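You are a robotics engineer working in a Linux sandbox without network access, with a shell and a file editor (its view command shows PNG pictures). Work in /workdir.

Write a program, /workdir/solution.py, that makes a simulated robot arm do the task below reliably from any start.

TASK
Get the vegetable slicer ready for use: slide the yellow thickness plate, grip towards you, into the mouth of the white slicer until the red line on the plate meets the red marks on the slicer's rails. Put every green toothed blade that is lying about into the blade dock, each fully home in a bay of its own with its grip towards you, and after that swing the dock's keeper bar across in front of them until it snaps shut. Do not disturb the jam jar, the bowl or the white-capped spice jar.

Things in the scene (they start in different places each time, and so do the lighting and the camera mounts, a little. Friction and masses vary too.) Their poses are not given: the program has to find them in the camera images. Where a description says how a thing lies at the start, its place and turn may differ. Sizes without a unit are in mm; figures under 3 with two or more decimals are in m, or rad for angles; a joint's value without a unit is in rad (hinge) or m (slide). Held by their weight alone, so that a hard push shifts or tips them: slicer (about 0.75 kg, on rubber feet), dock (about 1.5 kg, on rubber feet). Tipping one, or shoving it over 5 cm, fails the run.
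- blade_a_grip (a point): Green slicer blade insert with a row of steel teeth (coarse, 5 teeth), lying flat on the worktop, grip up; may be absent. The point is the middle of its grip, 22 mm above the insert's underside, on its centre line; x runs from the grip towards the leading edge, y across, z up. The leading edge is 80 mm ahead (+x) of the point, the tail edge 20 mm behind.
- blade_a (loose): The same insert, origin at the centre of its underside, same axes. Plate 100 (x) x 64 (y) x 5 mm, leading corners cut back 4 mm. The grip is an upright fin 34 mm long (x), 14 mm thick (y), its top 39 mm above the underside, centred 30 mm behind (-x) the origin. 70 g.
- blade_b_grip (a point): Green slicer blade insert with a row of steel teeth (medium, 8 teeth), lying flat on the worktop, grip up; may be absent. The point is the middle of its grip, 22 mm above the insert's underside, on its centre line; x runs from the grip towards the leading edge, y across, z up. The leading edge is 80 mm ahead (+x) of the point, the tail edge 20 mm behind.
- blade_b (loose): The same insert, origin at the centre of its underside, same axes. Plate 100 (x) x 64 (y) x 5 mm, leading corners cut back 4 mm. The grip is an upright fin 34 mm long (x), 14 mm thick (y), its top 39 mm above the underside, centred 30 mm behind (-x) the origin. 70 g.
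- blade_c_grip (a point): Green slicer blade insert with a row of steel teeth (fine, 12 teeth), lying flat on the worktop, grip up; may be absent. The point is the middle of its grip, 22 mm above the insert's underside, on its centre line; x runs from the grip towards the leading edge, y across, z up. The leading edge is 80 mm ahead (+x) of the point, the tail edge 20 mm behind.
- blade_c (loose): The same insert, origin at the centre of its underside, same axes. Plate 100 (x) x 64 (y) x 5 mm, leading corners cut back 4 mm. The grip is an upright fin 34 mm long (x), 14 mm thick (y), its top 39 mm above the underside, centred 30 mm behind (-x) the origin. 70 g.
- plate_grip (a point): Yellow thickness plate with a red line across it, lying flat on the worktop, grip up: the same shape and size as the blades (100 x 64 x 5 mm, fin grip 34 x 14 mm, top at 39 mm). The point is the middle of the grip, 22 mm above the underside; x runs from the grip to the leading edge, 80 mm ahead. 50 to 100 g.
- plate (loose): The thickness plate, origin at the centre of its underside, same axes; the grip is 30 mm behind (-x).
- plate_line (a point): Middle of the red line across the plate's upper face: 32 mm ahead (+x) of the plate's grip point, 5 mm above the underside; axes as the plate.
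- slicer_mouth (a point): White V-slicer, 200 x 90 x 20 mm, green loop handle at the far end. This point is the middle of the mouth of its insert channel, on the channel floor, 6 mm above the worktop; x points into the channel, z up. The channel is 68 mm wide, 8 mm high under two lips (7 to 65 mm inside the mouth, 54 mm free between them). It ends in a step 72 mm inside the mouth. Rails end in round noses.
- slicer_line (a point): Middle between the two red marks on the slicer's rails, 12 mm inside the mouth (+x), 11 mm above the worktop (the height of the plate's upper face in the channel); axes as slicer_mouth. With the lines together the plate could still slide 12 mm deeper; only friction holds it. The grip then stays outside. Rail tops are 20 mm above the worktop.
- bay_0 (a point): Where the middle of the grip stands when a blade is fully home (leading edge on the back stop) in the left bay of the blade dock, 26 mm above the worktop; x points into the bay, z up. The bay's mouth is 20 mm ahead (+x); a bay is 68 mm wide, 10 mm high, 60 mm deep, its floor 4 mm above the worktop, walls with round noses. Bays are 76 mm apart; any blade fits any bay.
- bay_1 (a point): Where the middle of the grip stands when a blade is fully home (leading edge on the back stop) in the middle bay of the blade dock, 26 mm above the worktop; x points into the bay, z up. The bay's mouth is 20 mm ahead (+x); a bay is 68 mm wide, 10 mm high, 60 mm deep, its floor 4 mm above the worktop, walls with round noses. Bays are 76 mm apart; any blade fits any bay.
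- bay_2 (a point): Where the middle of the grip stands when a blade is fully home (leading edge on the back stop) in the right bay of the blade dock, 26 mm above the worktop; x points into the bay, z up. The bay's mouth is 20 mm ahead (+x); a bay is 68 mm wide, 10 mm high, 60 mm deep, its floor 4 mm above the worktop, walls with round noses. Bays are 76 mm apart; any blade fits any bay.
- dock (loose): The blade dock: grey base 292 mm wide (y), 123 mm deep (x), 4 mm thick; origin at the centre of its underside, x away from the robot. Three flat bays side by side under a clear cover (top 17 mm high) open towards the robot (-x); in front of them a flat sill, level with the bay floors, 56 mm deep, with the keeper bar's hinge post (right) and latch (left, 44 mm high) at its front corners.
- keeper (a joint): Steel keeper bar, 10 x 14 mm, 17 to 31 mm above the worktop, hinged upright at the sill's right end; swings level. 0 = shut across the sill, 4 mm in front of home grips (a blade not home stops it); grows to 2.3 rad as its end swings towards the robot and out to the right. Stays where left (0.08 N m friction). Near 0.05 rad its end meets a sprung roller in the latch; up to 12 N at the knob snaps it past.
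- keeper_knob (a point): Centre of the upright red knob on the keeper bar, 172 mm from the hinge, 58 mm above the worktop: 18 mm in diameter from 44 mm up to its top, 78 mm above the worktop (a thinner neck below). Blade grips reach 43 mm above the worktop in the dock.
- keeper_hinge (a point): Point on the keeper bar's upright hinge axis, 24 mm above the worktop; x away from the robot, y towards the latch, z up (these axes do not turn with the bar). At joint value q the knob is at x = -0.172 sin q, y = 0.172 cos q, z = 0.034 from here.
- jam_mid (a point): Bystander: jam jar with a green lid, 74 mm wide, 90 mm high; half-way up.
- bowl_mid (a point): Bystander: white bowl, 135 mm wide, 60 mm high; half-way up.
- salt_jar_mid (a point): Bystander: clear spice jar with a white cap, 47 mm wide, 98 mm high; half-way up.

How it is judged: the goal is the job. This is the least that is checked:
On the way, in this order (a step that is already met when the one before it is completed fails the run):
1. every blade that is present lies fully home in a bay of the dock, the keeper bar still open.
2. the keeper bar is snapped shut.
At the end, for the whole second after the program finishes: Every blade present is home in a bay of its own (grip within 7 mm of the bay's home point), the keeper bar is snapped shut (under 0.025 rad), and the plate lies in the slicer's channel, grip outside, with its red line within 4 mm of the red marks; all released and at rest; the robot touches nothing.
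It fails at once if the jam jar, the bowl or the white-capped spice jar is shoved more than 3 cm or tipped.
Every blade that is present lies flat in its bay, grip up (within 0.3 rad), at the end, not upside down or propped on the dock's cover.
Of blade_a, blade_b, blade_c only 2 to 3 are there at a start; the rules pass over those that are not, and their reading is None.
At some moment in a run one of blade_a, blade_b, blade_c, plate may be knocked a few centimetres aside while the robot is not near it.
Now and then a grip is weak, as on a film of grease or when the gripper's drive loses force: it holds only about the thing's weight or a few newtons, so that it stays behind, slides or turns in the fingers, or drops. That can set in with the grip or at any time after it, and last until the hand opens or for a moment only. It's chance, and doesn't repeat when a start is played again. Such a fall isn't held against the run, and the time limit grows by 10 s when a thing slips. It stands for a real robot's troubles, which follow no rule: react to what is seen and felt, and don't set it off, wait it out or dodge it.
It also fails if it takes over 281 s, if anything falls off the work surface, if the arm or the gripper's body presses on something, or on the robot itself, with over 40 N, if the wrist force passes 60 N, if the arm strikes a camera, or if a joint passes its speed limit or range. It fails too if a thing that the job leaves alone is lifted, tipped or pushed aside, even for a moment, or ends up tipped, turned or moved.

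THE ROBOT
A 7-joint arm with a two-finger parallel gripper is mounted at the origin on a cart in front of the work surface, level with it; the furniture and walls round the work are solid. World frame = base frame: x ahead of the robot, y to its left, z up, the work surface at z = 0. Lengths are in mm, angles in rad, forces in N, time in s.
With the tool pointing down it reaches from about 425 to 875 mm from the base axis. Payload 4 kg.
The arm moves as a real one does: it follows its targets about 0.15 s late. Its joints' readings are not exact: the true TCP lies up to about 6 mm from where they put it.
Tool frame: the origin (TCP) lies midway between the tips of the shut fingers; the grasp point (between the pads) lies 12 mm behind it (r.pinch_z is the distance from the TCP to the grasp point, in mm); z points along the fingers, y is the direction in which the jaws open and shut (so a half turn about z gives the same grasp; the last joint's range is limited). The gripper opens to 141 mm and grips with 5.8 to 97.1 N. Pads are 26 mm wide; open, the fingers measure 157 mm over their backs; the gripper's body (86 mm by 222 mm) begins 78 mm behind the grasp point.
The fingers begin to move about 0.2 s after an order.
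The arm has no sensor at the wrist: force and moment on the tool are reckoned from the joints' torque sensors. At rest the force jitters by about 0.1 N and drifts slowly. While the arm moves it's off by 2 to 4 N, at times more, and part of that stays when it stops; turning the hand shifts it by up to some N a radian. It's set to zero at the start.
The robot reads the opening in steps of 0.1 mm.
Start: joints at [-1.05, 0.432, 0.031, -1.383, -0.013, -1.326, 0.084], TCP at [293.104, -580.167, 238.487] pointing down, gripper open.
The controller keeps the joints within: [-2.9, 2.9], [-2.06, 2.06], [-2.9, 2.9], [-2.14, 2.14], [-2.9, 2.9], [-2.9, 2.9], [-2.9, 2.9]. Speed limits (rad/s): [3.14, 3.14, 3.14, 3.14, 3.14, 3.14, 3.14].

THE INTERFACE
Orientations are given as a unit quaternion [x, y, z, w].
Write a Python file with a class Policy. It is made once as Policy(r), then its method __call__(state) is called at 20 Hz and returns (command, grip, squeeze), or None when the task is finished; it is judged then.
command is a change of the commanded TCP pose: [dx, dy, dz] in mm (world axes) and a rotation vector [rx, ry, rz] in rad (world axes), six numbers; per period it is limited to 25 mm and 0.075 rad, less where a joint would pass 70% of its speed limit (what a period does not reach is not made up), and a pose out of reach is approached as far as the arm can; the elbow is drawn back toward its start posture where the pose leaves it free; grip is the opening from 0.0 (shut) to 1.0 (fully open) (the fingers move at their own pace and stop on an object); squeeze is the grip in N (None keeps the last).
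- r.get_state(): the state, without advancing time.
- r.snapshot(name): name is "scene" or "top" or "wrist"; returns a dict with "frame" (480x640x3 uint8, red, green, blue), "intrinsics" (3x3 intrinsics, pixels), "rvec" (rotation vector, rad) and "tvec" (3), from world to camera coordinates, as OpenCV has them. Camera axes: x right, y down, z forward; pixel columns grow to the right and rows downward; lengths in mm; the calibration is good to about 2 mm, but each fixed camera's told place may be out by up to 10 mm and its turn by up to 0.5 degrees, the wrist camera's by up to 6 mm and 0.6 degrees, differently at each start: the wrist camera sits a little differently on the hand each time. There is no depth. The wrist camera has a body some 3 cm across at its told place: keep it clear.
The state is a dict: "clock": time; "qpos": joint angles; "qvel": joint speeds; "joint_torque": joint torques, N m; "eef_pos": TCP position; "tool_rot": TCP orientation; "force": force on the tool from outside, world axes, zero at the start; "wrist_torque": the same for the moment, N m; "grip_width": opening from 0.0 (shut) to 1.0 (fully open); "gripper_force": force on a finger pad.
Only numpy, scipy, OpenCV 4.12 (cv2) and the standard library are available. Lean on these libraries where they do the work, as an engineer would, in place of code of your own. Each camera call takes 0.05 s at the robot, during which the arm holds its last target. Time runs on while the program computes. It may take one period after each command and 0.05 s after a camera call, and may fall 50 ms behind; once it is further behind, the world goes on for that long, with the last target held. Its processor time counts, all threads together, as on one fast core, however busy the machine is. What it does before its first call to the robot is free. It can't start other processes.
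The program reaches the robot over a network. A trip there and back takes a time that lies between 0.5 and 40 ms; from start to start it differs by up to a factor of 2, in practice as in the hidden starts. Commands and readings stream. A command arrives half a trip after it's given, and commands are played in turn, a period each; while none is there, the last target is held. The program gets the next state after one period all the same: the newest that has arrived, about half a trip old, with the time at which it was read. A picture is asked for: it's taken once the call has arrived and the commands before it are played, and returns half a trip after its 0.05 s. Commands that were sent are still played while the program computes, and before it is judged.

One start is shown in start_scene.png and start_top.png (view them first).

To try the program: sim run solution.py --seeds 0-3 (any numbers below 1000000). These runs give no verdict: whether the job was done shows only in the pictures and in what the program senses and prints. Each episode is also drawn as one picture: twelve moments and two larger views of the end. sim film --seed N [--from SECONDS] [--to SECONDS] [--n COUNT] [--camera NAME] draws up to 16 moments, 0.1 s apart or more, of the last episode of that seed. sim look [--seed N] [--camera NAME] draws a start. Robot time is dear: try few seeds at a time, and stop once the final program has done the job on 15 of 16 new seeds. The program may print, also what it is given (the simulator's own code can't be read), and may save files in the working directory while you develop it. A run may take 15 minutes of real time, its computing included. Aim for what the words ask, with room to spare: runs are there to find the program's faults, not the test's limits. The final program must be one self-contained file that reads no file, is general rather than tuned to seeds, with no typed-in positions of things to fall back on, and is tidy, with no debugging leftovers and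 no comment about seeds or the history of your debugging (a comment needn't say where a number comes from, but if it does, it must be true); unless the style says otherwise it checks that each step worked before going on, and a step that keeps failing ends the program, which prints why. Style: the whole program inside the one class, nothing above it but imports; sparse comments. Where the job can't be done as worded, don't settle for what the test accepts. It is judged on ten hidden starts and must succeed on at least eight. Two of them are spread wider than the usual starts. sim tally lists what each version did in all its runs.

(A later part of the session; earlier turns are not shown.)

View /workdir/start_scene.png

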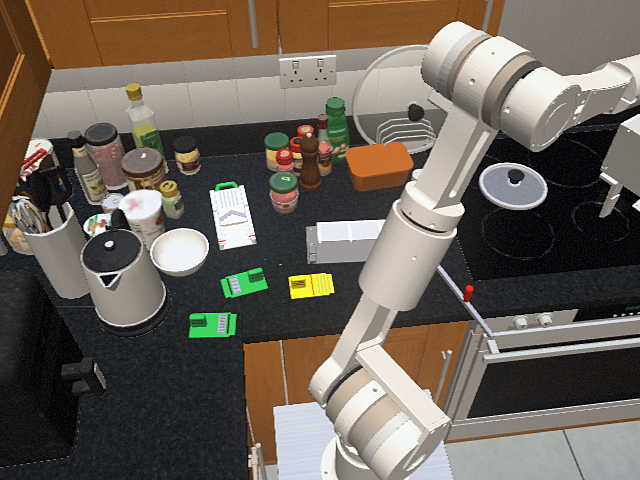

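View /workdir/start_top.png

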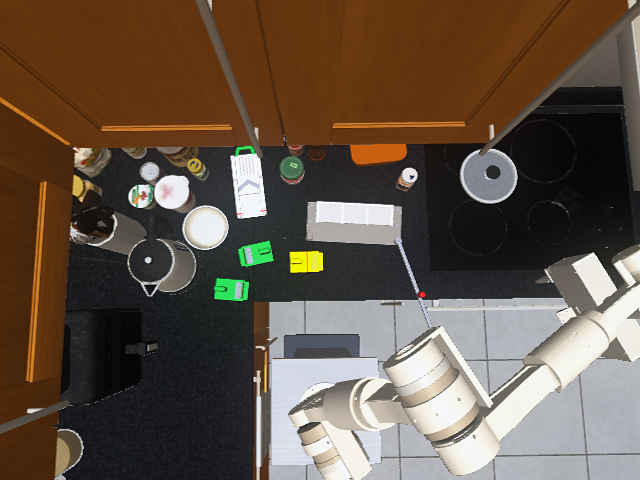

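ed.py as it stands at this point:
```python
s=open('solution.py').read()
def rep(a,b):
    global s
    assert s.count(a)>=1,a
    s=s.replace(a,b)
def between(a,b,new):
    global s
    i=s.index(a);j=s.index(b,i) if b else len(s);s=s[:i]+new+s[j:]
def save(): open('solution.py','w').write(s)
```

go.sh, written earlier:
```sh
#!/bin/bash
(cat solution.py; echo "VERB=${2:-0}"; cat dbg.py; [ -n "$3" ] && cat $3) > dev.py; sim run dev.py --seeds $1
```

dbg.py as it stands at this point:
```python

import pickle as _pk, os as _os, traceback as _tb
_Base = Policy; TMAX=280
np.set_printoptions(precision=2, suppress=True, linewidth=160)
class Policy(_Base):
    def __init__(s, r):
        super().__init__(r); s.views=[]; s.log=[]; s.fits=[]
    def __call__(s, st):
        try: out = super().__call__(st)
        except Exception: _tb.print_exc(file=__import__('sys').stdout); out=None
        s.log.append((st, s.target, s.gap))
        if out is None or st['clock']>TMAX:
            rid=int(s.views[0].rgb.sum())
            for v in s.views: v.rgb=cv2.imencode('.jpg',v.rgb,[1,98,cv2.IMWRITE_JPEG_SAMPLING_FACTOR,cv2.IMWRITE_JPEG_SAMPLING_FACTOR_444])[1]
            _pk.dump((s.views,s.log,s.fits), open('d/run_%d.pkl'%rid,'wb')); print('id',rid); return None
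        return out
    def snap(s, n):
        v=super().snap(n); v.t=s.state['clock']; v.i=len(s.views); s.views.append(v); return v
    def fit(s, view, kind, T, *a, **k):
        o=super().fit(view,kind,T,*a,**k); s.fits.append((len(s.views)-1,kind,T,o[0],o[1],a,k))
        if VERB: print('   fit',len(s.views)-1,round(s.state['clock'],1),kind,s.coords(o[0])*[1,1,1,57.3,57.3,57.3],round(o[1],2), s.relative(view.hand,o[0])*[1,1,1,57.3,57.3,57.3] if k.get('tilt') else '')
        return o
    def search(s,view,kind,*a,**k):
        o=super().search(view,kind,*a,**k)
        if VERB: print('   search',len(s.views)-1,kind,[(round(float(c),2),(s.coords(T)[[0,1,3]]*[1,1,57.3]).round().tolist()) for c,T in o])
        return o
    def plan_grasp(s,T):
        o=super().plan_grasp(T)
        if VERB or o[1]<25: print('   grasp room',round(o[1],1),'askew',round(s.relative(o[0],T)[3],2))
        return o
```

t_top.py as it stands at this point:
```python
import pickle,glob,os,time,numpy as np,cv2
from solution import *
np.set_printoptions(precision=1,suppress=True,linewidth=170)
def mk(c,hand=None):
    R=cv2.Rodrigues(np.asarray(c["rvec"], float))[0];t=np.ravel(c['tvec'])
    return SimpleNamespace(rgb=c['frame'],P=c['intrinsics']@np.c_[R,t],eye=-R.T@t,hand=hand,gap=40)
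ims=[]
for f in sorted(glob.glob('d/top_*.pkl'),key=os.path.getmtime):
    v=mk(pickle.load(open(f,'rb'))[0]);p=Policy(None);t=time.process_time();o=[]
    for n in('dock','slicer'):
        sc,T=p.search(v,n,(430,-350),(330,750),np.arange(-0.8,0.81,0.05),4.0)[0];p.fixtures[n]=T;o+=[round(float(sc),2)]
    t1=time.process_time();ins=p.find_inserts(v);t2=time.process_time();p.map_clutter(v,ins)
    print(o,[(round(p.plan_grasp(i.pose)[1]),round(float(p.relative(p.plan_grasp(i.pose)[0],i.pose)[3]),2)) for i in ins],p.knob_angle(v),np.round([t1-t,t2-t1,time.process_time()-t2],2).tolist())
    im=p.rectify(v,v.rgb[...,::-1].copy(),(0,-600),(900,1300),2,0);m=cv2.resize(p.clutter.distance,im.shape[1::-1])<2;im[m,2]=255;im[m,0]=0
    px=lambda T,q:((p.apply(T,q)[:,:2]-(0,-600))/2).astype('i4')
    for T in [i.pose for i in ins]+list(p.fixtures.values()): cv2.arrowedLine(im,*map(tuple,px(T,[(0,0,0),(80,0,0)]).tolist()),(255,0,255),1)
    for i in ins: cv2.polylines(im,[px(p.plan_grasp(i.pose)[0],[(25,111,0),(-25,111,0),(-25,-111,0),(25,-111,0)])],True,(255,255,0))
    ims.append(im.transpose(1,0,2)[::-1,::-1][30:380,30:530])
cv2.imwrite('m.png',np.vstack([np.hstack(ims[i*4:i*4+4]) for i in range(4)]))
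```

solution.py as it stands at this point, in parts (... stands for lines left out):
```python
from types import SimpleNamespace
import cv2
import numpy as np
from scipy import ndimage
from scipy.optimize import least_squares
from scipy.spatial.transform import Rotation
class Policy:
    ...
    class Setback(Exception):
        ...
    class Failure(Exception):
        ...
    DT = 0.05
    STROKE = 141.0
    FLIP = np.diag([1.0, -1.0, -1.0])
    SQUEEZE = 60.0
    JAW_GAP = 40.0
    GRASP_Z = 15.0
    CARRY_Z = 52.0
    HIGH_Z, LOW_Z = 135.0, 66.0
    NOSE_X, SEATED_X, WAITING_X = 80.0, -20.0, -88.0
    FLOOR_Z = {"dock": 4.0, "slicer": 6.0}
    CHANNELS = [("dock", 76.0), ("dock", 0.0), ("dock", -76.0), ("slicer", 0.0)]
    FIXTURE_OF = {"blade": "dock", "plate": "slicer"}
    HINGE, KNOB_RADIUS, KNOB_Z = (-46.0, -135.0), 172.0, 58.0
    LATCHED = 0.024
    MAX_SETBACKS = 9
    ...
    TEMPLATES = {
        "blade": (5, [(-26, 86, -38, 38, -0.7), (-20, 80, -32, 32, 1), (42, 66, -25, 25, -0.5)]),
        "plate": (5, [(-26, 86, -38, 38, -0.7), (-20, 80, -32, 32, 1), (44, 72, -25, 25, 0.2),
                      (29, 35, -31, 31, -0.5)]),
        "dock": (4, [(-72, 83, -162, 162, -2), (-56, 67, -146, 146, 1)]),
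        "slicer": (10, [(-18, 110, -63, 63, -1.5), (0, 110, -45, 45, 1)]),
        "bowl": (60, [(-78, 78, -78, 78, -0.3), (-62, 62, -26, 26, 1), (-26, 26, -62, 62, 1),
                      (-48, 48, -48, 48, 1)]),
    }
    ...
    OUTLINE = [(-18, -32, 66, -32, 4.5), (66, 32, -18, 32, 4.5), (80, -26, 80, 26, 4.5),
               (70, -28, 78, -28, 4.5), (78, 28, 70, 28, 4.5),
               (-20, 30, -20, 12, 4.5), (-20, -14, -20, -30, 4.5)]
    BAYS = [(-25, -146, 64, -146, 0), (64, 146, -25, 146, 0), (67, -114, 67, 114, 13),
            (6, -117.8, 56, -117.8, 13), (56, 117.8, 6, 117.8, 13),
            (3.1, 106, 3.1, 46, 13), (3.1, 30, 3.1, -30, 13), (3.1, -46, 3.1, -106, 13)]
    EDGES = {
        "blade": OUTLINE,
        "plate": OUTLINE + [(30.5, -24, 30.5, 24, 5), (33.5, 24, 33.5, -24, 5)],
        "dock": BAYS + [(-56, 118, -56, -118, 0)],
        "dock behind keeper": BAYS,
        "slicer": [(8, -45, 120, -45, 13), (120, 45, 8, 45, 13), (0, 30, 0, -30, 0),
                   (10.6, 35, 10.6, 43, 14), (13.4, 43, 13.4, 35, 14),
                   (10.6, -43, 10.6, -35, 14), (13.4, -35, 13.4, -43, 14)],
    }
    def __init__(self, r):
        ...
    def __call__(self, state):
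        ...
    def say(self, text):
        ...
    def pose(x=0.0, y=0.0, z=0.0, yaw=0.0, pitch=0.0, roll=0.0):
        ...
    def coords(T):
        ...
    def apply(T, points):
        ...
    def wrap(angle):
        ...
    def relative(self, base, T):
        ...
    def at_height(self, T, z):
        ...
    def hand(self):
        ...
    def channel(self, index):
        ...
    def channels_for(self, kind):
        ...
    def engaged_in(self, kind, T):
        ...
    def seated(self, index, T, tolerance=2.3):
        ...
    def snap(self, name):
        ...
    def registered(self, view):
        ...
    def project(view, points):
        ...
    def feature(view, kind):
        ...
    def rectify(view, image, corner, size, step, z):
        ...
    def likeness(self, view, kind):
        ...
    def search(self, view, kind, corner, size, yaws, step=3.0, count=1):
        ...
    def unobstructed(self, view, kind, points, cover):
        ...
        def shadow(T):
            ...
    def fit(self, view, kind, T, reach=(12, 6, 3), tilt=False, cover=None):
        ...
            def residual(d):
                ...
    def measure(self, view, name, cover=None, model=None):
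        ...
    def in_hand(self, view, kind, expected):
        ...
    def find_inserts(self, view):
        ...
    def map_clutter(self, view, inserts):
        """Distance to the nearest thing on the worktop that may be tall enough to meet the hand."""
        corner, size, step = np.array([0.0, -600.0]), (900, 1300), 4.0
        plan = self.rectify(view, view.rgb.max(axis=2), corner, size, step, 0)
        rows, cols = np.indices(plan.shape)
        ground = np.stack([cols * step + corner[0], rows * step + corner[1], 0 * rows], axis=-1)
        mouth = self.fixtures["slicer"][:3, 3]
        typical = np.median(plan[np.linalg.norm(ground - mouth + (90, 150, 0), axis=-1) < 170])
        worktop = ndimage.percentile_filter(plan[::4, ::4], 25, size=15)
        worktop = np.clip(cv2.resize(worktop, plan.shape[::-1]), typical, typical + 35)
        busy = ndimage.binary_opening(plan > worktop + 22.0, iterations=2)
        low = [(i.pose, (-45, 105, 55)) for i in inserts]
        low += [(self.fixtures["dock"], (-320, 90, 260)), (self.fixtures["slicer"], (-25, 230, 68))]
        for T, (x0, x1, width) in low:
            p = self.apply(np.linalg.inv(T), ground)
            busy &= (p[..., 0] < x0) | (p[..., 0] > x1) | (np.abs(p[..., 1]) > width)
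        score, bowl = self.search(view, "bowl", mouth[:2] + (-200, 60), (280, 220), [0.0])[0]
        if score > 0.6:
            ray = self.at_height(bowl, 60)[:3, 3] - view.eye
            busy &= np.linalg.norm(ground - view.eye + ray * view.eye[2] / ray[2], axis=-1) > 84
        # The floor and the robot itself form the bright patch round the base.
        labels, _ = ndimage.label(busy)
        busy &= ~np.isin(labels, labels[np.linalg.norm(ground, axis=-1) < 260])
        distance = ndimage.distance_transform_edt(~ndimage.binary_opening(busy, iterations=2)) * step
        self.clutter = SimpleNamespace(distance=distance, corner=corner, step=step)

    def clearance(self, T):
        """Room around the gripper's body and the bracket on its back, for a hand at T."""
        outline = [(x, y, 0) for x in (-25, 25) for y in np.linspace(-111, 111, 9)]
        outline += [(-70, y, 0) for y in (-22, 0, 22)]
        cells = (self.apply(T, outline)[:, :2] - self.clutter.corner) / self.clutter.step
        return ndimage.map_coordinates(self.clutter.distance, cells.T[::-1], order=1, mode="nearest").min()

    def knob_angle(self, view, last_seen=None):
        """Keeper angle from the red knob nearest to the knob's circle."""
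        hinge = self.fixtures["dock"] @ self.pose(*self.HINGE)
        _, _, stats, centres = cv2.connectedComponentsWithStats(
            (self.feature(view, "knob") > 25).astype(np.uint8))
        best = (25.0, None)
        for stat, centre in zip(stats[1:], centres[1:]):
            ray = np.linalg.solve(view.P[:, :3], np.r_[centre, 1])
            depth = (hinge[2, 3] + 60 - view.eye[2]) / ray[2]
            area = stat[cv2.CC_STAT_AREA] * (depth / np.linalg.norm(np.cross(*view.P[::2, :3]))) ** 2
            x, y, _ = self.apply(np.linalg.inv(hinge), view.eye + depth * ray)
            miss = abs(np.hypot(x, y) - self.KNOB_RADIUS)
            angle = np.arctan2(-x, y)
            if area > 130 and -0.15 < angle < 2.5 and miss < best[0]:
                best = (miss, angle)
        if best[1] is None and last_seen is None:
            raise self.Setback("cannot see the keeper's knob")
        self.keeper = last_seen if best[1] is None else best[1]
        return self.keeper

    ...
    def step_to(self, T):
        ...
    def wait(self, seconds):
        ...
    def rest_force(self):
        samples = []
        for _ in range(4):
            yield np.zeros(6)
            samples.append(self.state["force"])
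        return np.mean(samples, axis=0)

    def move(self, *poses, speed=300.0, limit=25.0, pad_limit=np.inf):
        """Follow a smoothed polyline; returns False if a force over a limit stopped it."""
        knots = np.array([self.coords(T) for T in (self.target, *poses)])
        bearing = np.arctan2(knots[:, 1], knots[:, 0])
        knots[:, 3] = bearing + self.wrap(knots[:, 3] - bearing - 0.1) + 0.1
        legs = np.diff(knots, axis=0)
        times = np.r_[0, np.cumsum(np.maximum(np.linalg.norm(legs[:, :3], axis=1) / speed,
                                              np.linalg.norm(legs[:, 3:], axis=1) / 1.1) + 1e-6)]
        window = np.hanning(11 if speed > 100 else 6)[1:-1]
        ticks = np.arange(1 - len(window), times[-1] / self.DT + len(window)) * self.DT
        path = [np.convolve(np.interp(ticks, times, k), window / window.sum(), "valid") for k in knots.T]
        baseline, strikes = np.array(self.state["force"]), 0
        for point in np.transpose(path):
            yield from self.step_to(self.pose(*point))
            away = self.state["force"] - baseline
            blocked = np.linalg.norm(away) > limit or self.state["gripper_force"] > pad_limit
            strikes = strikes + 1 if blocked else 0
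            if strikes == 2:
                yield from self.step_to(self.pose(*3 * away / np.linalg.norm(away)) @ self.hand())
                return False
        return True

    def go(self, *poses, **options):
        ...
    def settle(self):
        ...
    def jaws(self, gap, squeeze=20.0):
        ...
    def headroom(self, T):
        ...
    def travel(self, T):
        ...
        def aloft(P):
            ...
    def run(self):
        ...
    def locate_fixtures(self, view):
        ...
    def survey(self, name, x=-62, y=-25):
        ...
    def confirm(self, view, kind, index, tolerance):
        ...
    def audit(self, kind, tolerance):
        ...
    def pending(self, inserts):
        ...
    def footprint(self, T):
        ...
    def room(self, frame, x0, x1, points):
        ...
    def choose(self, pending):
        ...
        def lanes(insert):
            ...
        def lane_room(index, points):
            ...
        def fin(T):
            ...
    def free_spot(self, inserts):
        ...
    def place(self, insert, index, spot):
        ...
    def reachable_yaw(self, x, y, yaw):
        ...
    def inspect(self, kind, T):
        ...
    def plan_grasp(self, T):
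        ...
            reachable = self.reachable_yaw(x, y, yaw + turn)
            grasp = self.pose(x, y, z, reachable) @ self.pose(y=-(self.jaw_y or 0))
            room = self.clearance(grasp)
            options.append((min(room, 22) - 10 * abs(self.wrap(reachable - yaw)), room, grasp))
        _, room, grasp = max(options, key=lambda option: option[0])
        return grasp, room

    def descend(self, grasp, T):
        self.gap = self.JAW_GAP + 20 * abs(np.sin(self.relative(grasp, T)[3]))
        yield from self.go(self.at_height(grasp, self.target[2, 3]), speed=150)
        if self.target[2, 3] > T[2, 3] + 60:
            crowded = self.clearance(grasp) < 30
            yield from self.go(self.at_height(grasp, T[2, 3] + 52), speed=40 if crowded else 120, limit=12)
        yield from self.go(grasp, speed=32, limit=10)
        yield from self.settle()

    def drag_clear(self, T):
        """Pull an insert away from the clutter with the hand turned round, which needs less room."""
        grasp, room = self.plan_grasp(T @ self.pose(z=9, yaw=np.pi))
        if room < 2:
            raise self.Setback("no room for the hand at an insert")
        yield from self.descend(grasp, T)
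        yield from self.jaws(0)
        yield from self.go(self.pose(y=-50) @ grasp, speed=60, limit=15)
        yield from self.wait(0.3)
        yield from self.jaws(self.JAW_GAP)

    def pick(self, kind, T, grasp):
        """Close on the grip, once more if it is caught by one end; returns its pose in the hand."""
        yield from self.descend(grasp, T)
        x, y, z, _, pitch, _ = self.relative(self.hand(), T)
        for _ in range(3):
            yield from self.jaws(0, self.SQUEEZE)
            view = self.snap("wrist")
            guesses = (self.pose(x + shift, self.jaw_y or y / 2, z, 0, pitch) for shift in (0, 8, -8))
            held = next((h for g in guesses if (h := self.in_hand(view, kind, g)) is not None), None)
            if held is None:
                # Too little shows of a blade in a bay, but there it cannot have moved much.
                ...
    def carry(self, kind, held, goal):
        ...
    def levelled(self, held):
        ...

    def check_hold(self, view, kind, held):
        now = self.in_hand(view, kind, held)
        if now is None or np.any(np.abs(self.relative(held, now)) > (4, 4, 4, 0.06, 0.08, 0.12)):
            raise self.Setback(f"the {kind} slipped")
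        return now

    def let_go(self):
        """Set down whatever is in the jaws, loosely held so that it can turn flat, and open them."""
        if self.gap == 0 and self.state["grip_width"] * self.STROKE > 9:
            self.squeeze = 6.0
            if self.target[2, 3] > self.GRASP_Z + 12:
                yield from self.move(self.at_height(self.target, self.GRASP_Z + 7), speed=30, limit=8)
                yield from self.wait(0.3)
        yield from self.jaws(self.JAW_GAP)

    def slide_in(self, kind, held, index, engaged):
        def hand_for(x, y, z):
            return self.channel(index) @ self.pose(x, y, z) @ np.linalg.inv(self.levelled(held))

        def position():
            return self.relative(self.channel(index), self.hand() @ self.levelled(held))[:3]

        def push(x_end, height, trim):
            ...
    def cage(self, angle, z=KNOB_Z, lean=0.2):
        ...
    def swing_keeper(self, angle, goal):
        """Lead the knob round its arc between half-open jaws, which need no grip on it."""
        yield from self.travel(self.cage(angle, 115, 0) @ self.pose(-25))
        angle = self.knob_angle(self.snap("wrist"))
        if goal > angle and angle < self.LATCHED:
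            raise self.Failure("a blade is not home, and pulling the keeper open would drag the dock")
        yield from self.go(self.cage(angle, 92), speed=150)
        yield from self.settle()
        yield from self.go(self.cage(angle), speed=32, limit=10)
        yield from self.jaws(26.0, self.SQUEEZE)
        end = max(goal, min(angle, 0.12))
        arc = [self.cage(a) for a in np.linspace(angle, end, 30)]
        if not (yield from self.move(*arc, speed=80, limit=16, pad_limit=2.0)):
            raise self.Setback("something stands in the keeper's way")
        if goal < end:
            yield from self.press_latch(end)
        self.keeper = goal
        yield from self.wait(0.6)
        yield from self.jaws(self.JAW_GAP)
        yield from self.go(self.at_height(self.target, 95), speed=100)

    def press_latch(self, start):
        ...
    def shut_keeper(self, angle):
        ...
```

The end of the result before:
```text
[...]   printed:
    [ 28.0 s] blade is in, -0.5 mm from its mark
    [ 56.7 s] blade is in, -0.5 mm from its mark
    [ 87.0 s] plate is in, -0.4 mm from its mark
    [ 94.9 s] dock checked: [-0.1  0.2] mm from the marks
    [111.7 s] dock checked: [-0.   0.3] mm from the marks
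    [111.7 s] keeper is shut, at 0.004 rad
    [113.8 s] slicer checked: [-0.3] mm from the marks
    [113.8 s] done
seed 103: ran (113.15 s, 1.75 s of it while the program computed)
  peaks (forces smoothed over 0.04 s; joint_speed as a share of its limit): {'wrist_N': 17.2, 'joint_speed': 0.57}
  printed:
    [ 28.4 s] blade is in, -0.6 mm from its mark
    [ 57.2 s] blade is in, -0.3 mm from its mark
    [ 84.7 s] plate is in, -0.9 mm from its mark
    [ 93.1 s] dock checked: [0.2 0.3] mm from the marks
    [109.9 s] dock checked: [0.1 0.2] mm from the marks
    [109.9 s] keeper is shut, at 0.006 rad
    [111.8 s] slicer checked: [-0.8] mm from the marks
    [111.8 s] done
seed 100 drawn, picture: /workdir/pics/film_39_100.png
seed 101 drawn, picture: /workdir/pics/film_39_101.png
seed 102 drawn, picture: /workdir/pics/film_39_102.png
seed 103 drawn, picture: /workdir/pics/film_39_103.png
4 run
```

```bash
cd /workdir; cat > ends.py <<'E'
import sys,glob,os,cv2,numpy as np
o=[]
for s in sys.argv[1:]:
    im=cv2.imread(max(glob.glob(f'pics/film_*_{s}.png'),key=os.path.getmtime));h=im.shape[0]
    w=im[h-450:h-170,130:470];t=cv2.resize(im[h-340:h-110,640:1060],(511,280),interpolation=cv2.INTER_CUBIC)
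    x=np.hstack([w,t]);cv2.putText(x,s,(5,270),0,.8,(0,255,255),2);o.append(x)
cv2.imwrite('m.png',np.vstack([np.hstack(o[i:i+2]) for i in range(0,len(o),2)]))
E
sim run solution.py --seeds 104-109 | grep -v "drawn\|printed"; python3 ends.py 100 101 102 103 104 105 106 107 108 109
```

View /workdir/m.png

```text
seed 104: ran (111.96 s, 1.41 s of it while the program computed)
  peaks (forces smoothed over 0.04 s; joint_speed as a share of its limit): {'wrist_N': 16.24, 'joint_speed': 0.61}
    [ 26.5 s] blade is in, -0.9 mm from its mark
    [ 53.8 s] blade is in, -0.3 mm from its mark
    [ 83.4 s] plate is in, -0.6 mm from its mark
    [ 91.7 s] dock checked: [ 0.1 -0.2] mm from the marks
    [108.8 s] dock checked: [ 0.1 -0.2] mm from the marks
    [108.8 s] keeper is shut, at 0.005 rad
    [110.6 s] slicer checked: [-0.4] mm from the marks
    [110.6 s] done
seed 105: ran (110.36 s, 1.71 s of it while the program computed)
  peaks (forces smoothed over 0.04 s; joint_speed as a share of its limit): {'wrist_N': 14.82, 'joint_speed': 0.52}
    [ 28.1 s] blade is in, -0.5 mm from its mark
    [ 54.6 s] blade is in, -0.7 mm from its mark
    [ 83.2 s] plate is in, -0.2 mm from its mark
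    [ 91.6 s] dock checked: [-0.2  0.1] mm from the marks
    [107.3 s] dock checked: [-0.2  0.2] mm from the marks
    [107.3 s] keeper is shut, at 0.005 rad
    [109.1 s] slicer checked: [-0.] mm from the marks
    [109.1 s] done
seed 106: ran (262.26 s, 5.45 s of it while the program computed)
  peaks (forces smoothed over 0.04 s; joint_speed as a share of its limit): {'wrist_N': 17.03, 'joint_speed': 0.49}
    [ 28.1 s] blade is in, -0.6 mm from its mark
    [ 55.0 s] blade is in, -0.5 mm from its mark
    [ 83.0 s] plate is in, -0.9 mm from its mark
    [ 99.4 s] setback: missed the blade's grip
    [117.4 s] setback: missed the blade's grip
    [135.4 s] setback: missed the blade's grip
    [153.4 s] setback: missed the blade's grip
    [171.5 s] setback: missed the blade's grip
    [189.3 s] setback: missed the blade's grip
    [207.3 s] setback: missed the blade's grip
    [225.2 s] setback: missed the blade's grip
    [242.6 s] setback: missed the blade's grip
    [260.2 s] setback: missed the blade's grip
    [260.9 s] giving up: too many setbacks, the last: missed the blade's grip
seed 107: ran (131.63 s, 2.0 s of it while the program computed)
  peaks (forces smoothed over 0.04 s; joint_speed as a share of its limit): {'wrist_N': 15.64, 'joint_speed': 0.45}
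    [ 26.7 s] plate is in, -0.5 mm from its mark
    [ 56.4 s] blade is in, -0.6 mm from its mark
    [105.8 s] blade is in, -0.5 mm from its mark
    [112.5 s] dock checked: [0.1 0.3] mm from the marks
    [128.5 s] dock checked: [0.1 0.2] mm from the marks
    [128.5 s] keeper is shut, at 0.006 rad
    [130.3 s] slicer checked: [-0.5] mm from the marks
    [130.3 s] done
seed 108: ran (142.69 s, 1.6 s of it while the program computed)
  peaks (forces smoothed over 0.04 s; joint_speed as a share of its limit): {'wrist_N': 17.06, 'joint_speed': 0.66}
    [ 27.8 s] blade is in, -0.6 mm from its mark
    [ 56.3 s] blade is in, -0.6 mm from its mark
    [ 84.2 s] plate is in, -0.3 mm from its mark
    [114.8 s] blade is in, -0.8 mm from its mark
    [122.4 s] dock checked: [-0.1  0.  -0. ] mm from the marks
    [139.4 s] dock checked: [-0.1  0.  -0. ] mm from the marks
    [139.4 s] keeper is shut, at 0.006 rad
    [141.4 s] slicer checked: [-0.2] mm from the marks
    [141.4 s] done
seed 109: ran (155.97 s, 2.31 s of it while the program computed)
  peaks (forces smoothed over 0.04 s; joint_speed as a share of its limit): {'wrist_N': 49.31, 'joint_speed': 0.66}
    [ 27.6 s] blade is in, -0.7 mm from its mark
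    [ 53.8 s] plate is in, -0.6 mm from its mark
    [ 68.8 s] setback: the blade slipped
    [101.9 s] blade is in, -0.7 mm from its mark
    [130.1 s] blade is in, -0.6 mm from its mark
    [137.1 s] dock checked: [0.2 0.1 0.2] mm from the marks
    [152.7 s] dock checked: [0.1 0.  0.2] mm from the marks
    [152.7 s] keeper is shut, at 0.004 rad
    [154.7 s] slicer checked: [-0.4] mm from the marks
    [154.7 s] done
6 run
```

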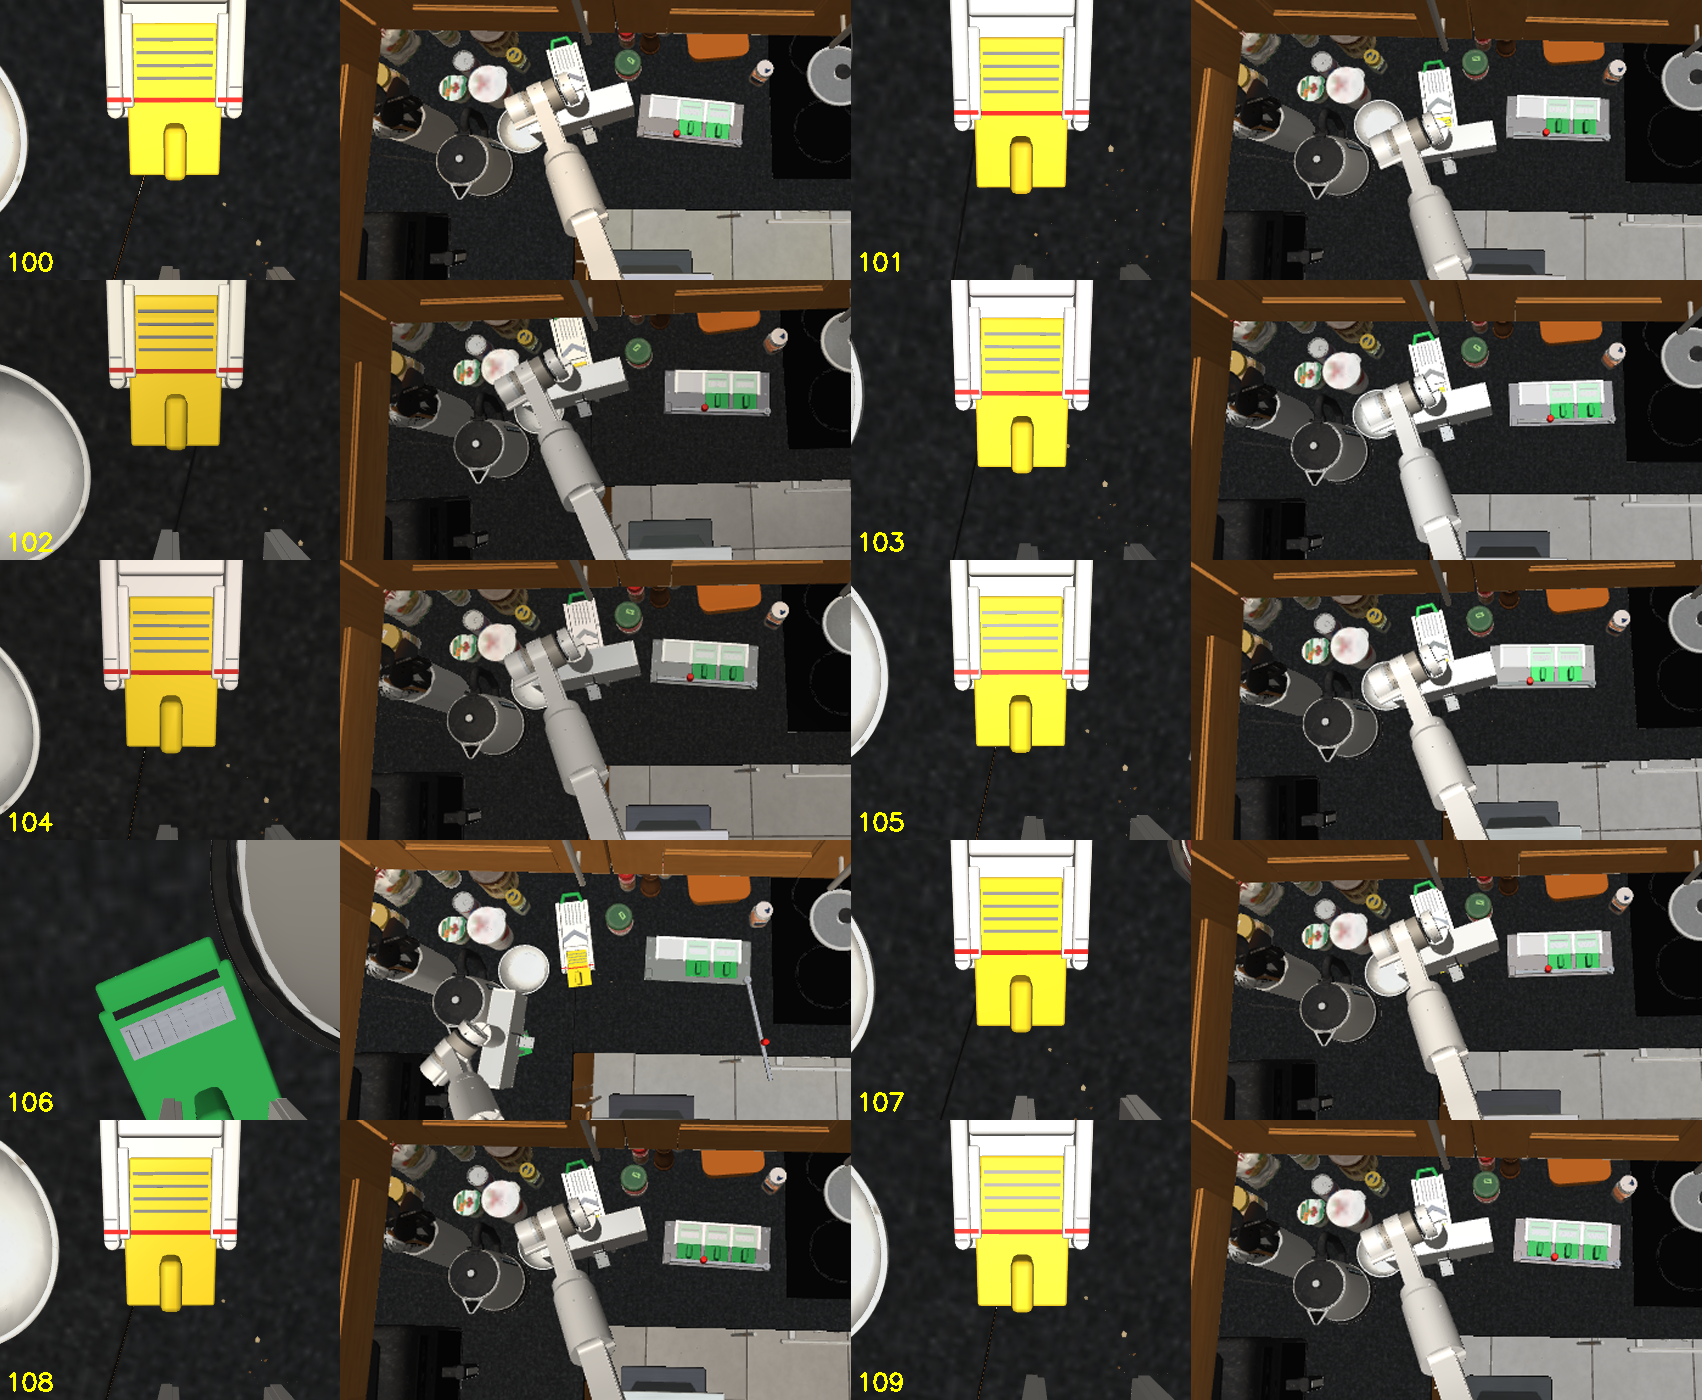

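```bash
cd /workdir; sim film --seed 109 --from 64.5 --to 72 --n 16 --camera wrist
```

```text
picture: /workdir/pics/part_0_109.png
```

View /workdir/pics/part_0_109.png

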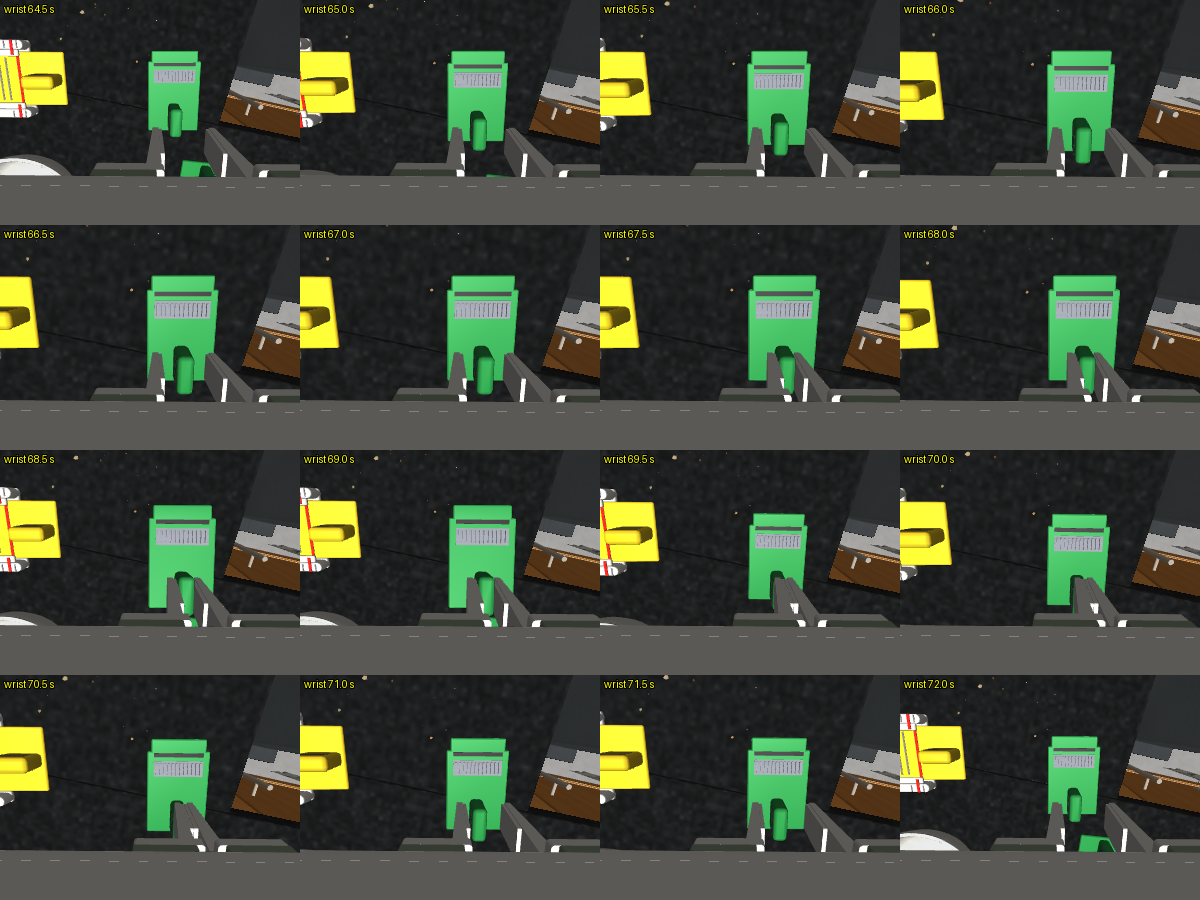

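```bash
cd /workdir; python3 - <<'E'
from ed import *
rep("limit=25.0, pad_limit=np.inf):","limit=25.0, stop=None):")
rep("returns False if a force over a limit stopped it.","returns False if a force over `limit` or `stop()` ended it.")
rep("""            blocked = np.linalg.norm(away) > limit or self.state["gripper_force"] > pad_limit
            strikes = strikes + 1 if blocked else 0
            if strikes == 2:
""","""            force = np.linalg.norm(away)
            strikes = strikes + 1 if force > limit or (stop and stop()) else 0
            if strikes == 2 or force > 1.5 * limit:
""")
rep("self.pose(*3 * away / np.linalg.norm(away))","self.pose(*3 * away / max(force, limit))")
rep("""        if not (yield from self.move(*arc, speed=80, limit=16, pad_limit=2.0)):
""","""        if not (yield from self.move(*arc, speed=80, limit=16,
                                     stop=lambda: self.state["gripper_force"] > 2)):
""")
between("    def let_go","    def slide_in",'''    def let_go(self):
        """Set down whatever is still in the jaws, then open them."""
        def empty():
            return self.state["grip_width"] * self.STROKE < 11

        if self.gap == 0 and not empty() and self.target[2, 3] > self.GRASP_Z + 12:
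            down = self.at_height(self.target, self.GRASP_Z + 7)
            yield from self.move(down, speed=15, limit=6, stop=empty)
            yield from self.wait(0.3)
        yield from self.jaws(self.JAW_GAP)

''')
rep("speed=32, limit=10","speed=24, limit=10")
rep("speed=40 if crowded else 120","speed=30 if crowded else 120")
rep("(i.pose, (-45, 105, 55))","(i.pose, (-27, 87, 39))")
rep('''        """Distance to the nearest thing on the worktop that may be tall enough to meet the hand."""''','''        """Distance maps of the things to be left alone: all of them, and those that may be tall."""''')
between("""        score, bowl = self.search""","    def knob_angle",'''        # The floor and the robot itself form the bright patch round the base.
        busy = ndimage.binary_opening(busy, iterations=2)
        labels, _ = ndimage.label(busy)
        busy &= ~np.isin(labels, labels[np.linalg.norm(ground, axis=-1) < 260])
        tall = busy
        score, bowl = self.search(view, "bowl", mouth[:2] + (-200, 60), (280, 220), [0.0])[0]
        if score > 0.6:
            ray = self.at_height(bowl, 60)[:3, 3] - view.eye
            tall = busy & (np.linalg.norm(ground - view.eye + ray * view.eye[2] / ray[2], axis=-1) > 84)
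        maps = [ndimage.distance_transform_edt(~ndimage.binary_opening(mask, iterations=2)) * step
                for mask in (busy, tall)]
        self.clutter = SimpleNamespace(all=maps[0], tall=maps[1], corner=corner, step=step)

    def nearest(self, distances, points):
        cells = (points[:, :2] - self.clutter.corner) / self.clutter.step
        return ndimage.map_coordinates(distances, cells.T[::-1], order=1, mode="nearest").min()

    def clearance(self, T):
        """Room around the gripper's body and the bracket on its back, for a hand at T."""
        outline = [(x, y, 0) for x in (-25, 25) for y in np.linspace(-111, 111, 9)]
        outline += [(-70, y, 0) for y in (-22, 0, 22)]
        return self.nearest(self.clutter.tall, self.apply(T, outline))

''')
between("    def plan_grasp","    def descend",'''    def plan_grasp(self, T, across=0.0, askew=0.6, height=GRASP_Z):
        """Best hand pose at the grip, turned by about `across`, and its clearance.

        The jaws square up a grip that is taken askew, so the insert needs room to swing as well.
        """
        x, y, z = self.apply(T, (-1, 0, height))
        yaw = self.coords(T)[3] + across
        needed = min(self.nearest(self.clutter.all, self.footprint(T)) - 2, 20)
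        options = [(-np.inf, None, -np.inf)]
        for turn in np.linspace(-askew, askew, 25):
            reachable = self.reachable_yaw(x, y, yaw + turn)
            swing = self.wrap(reachable - yaw)
            swung = self.footprint(T @ self.pose(yaw=swing))
            if abs(swing) < askew + 0.01 and self.nearest(self.clutter.all, swung) >= needed:
                grasp = self.pose(x, y, z, reachable) @ self.pose(y=-(self.jaw_y or 0))
                room = self.clearance(grasp)
                options.append((min(room, 22) - 10 * abs(swing), grasp, room))
        return max(options, key=lambda option: option[0])[1:]

''')
between("    def drag_clear","    def pick",'''    def drag_clear(self, T):
        """Pull an insert away from the clutter, with the hand turned whichever way fits."""
        ways = ((np.pi, 0.6), (np.pi / 2, 0.2), (-np.pi / 2, 0.2))
        grasp, room = max((self.plan_grasp(T, across, askew, 24) for across, askew in ways),
                          key=lambda plan: plan[1])
        if room < 2:
            raise self.Setback("no room for the hand at an insert")
        yield from self.descend(grasp, T)
        gap = self.gap
        yield from self.jaws(0)
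        yield from self.go(self.pose(y=-50) @ grasp, speed=60, limit=15)
        yield from self.wait(0.3)
        yield from self.jaws(gap)
        yield from self.go(self.at_height(self.target, self.HIGH_Z), speed=150)
        self.gap = self.JAW_GAP

''')
save()
d=open('dbg.py').read()
i=d.index("    def plan_grasp");d=d[:i]+'''    def plan_grasp(s,T,*a):
        o=super().plan_grasp(T,*a)
        if o[1]<25 or a: print('   grasp',a,s.coords(T)[[0,1,3]],'room',round(o[1],1),'rel',o[0] is not None and round(s.relative(o[0],T)[3],2))
        return o
'''
open('dbg.py','w').write(d)
t=open('t_top.py').read().replace("p.clutter.distance","p.clutter.tall");open('t_top.py','w').write(t)
E
python3 t_top.py | cut -c1-90; ./go.sh 106,15 0
```

View /workdir/m.png

```text
[0.87, 0.92] [(149, -0.0), (22, 0.0), (86, -0.0), (203, -0.0)] 1.8011298423927113 [0.18, 0
[0.88, 0.91] [(123, 0.0), (14, -0.3), (186, 0.0), (121, 0.0)] 1.933911792430156 [0.17, 0.3
[0.91, 0.93] [(22, 0.05), (199, 0.0), (50, 0.0)] 1.8637089088598118 [0.14, 0.39, 0.25]
[0.92, 0.93] [(180, 0.0), (36, -0.0), (125, 0.0), (78, 0.0)] 2.0019129504787894 [0.17, 0.3
[0.9, 0.92] [(59, -0.0), (117, 0.0), (34, -0.0), (216, 0.0)] 1.6980247316711028 [0.1, 0.21
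[0.88, 0.92] [(106, -0.0), (107, 0.0), (164, -0.0), (95, 0.0)] 1.9533496767135854 [0.1, 0.
[0.89, 0.91] [(93, 0.0), (142, -0.0), (202, -0.0), (136, 0.0)] 1.9702823047701008 [0.1, 0.
[0.88, 0.91] [(23, 0.25), (125, 0.0), (149, -0.0), (93, 0.0)] 1.7679057527529165 [0.15, 0.
[0.87, 0.92] [(197, 0.0), (137, 0.0), (113, 0.0)] 1.7265615913898575 [0.17, 0.39, 0.26]
[0.89, 0.92] [(93, -0.0), (57, -0.0), (183, 0.0)] 1.870748379430907 [0.19, 0.38, 0.23]
[0.89, 0.94] [(212, -0.0), (26, 0.3), (152, 0.0), (66, 0.0)] 2.022134467918688 [0.15, 0.36
[0.89, 0.91] [(165, 0.0), (172, 0.0), (53, 0.0), (11, 0.15)] 1.9549732117975707 [0.17, 0.3
[0.88, 0.86] [(161, -0.0), (60, 0.0), (105, -0.0), (73, 0.0)] 1.9909303402610377 [0.14, 0.
[0.88, 0.93] [(178, -0.0), (135, -0.0), (131, 0.0), (31, 0.0)] 1.825319923919659 [0.15, 0.
[0.89, 0.91] [(115, -0.0), (179, -0.0), (0, -0.0)] 1.8890938284293468 [0.14, 0.41, 0.21]
[0.89, 0.92] [(126, 0.0), (112, -0.0), (155, 0.0)] 1.726090305301188 [0.16, 0.42, 0.22]
seed 106: ran (164.5 s, 2.15 s of it while the program computed)
  peaks (forces smoothed over 0.04 s; joint_speed as a share of its limit): {'wrist_N': 14.77, 'joint_speed': 0.38}
  printed:
    [ 28.3 s] blade is in, -0.6 mm from its mark
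    [ 55.3 s] blade is in, -0.4 mm from its mark
    [ 83.6 s] plate is in, -0.6 mm from its mark
       grasp () [375.11 345.11   2.29] room 0.0 rel 0.0
       grasp (3.141592653589793, 0.6, 24) [375.11 345.11   2.29] room 0.0 rel 3.14
       grasp (1.5707963267948966, 0.2, 24) [375.11 345.11   2.29] room -inf rel False
       grasp (-1.5707963267948966, 0.2, 24) [375.11 345.11   2.29] room 22.6 rel 1.57
       grasp () [375.85 299.99   2.3 ] room 23.1 rel 0.3
    [137.1 s] blade is in, -1.1 mm from its mark
    [144.4 s] dock checked: [-0.1  0.3  0.2] mm from the marks
    [161.0 s] dock checked: [-0.3  0.2  0.2] mm from the marks
    [161.0 s] keeper is shut, at 0.005 rad
    [163.0 s] slicer checked: [-0.4] mm from the marks
    [163.0 s] done
    id 85978562
seed 15: ran (153.94 s, 2.08 s of it while the program computed)
  peaks (forces smoothed over 0.04 s; joint_speed as a share of its limit): {'wrist_N': 11.7, 'joint_speed': 0.41}
  printed:
    [ 20.8 s] setback: cannot feel the dock's floor
    [ 47.7 s] blade is in, -1.0 mm from its mark
    [ 75.5 s] blade is in, -0.6 mm from its mark
       grasp () [378.99 351.52  -1.17] room 0.0 rel -0.0
       grasp (3.141592653589793, 0.6, 24) [378.99 351.52  -1.17] room 22.8 rel -2.54
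       grasp (1.5707963267948966, 0.2, 24) [378.99 351.52  -1.17] room 10.7 rel -1.77
       grasp (-1.5707963267948966, 0.2, 24) [378.99 351.52  -1.17] room 0.0 rel 1.57
    [124.8 s] plate is in, -1.0 mm from its mark
    [133.1 s] dock checked: [-0.1 -0.2] mm from the marks
    [150.7 s] dock checked: [-0.1 -0.1] mm from the marks
    [150.7 s] keeper is shut, at 0.005 rad
    [152.5 s] slicer checked: [-0.9] mm from the marks
    [152.5 s] done
    id 69328162
seed 15 drawn, picture: /workdir/pics/film_47_15.png
seed 106 drawn, picture: /workdir/pics/film_47_106.png
2 run
```

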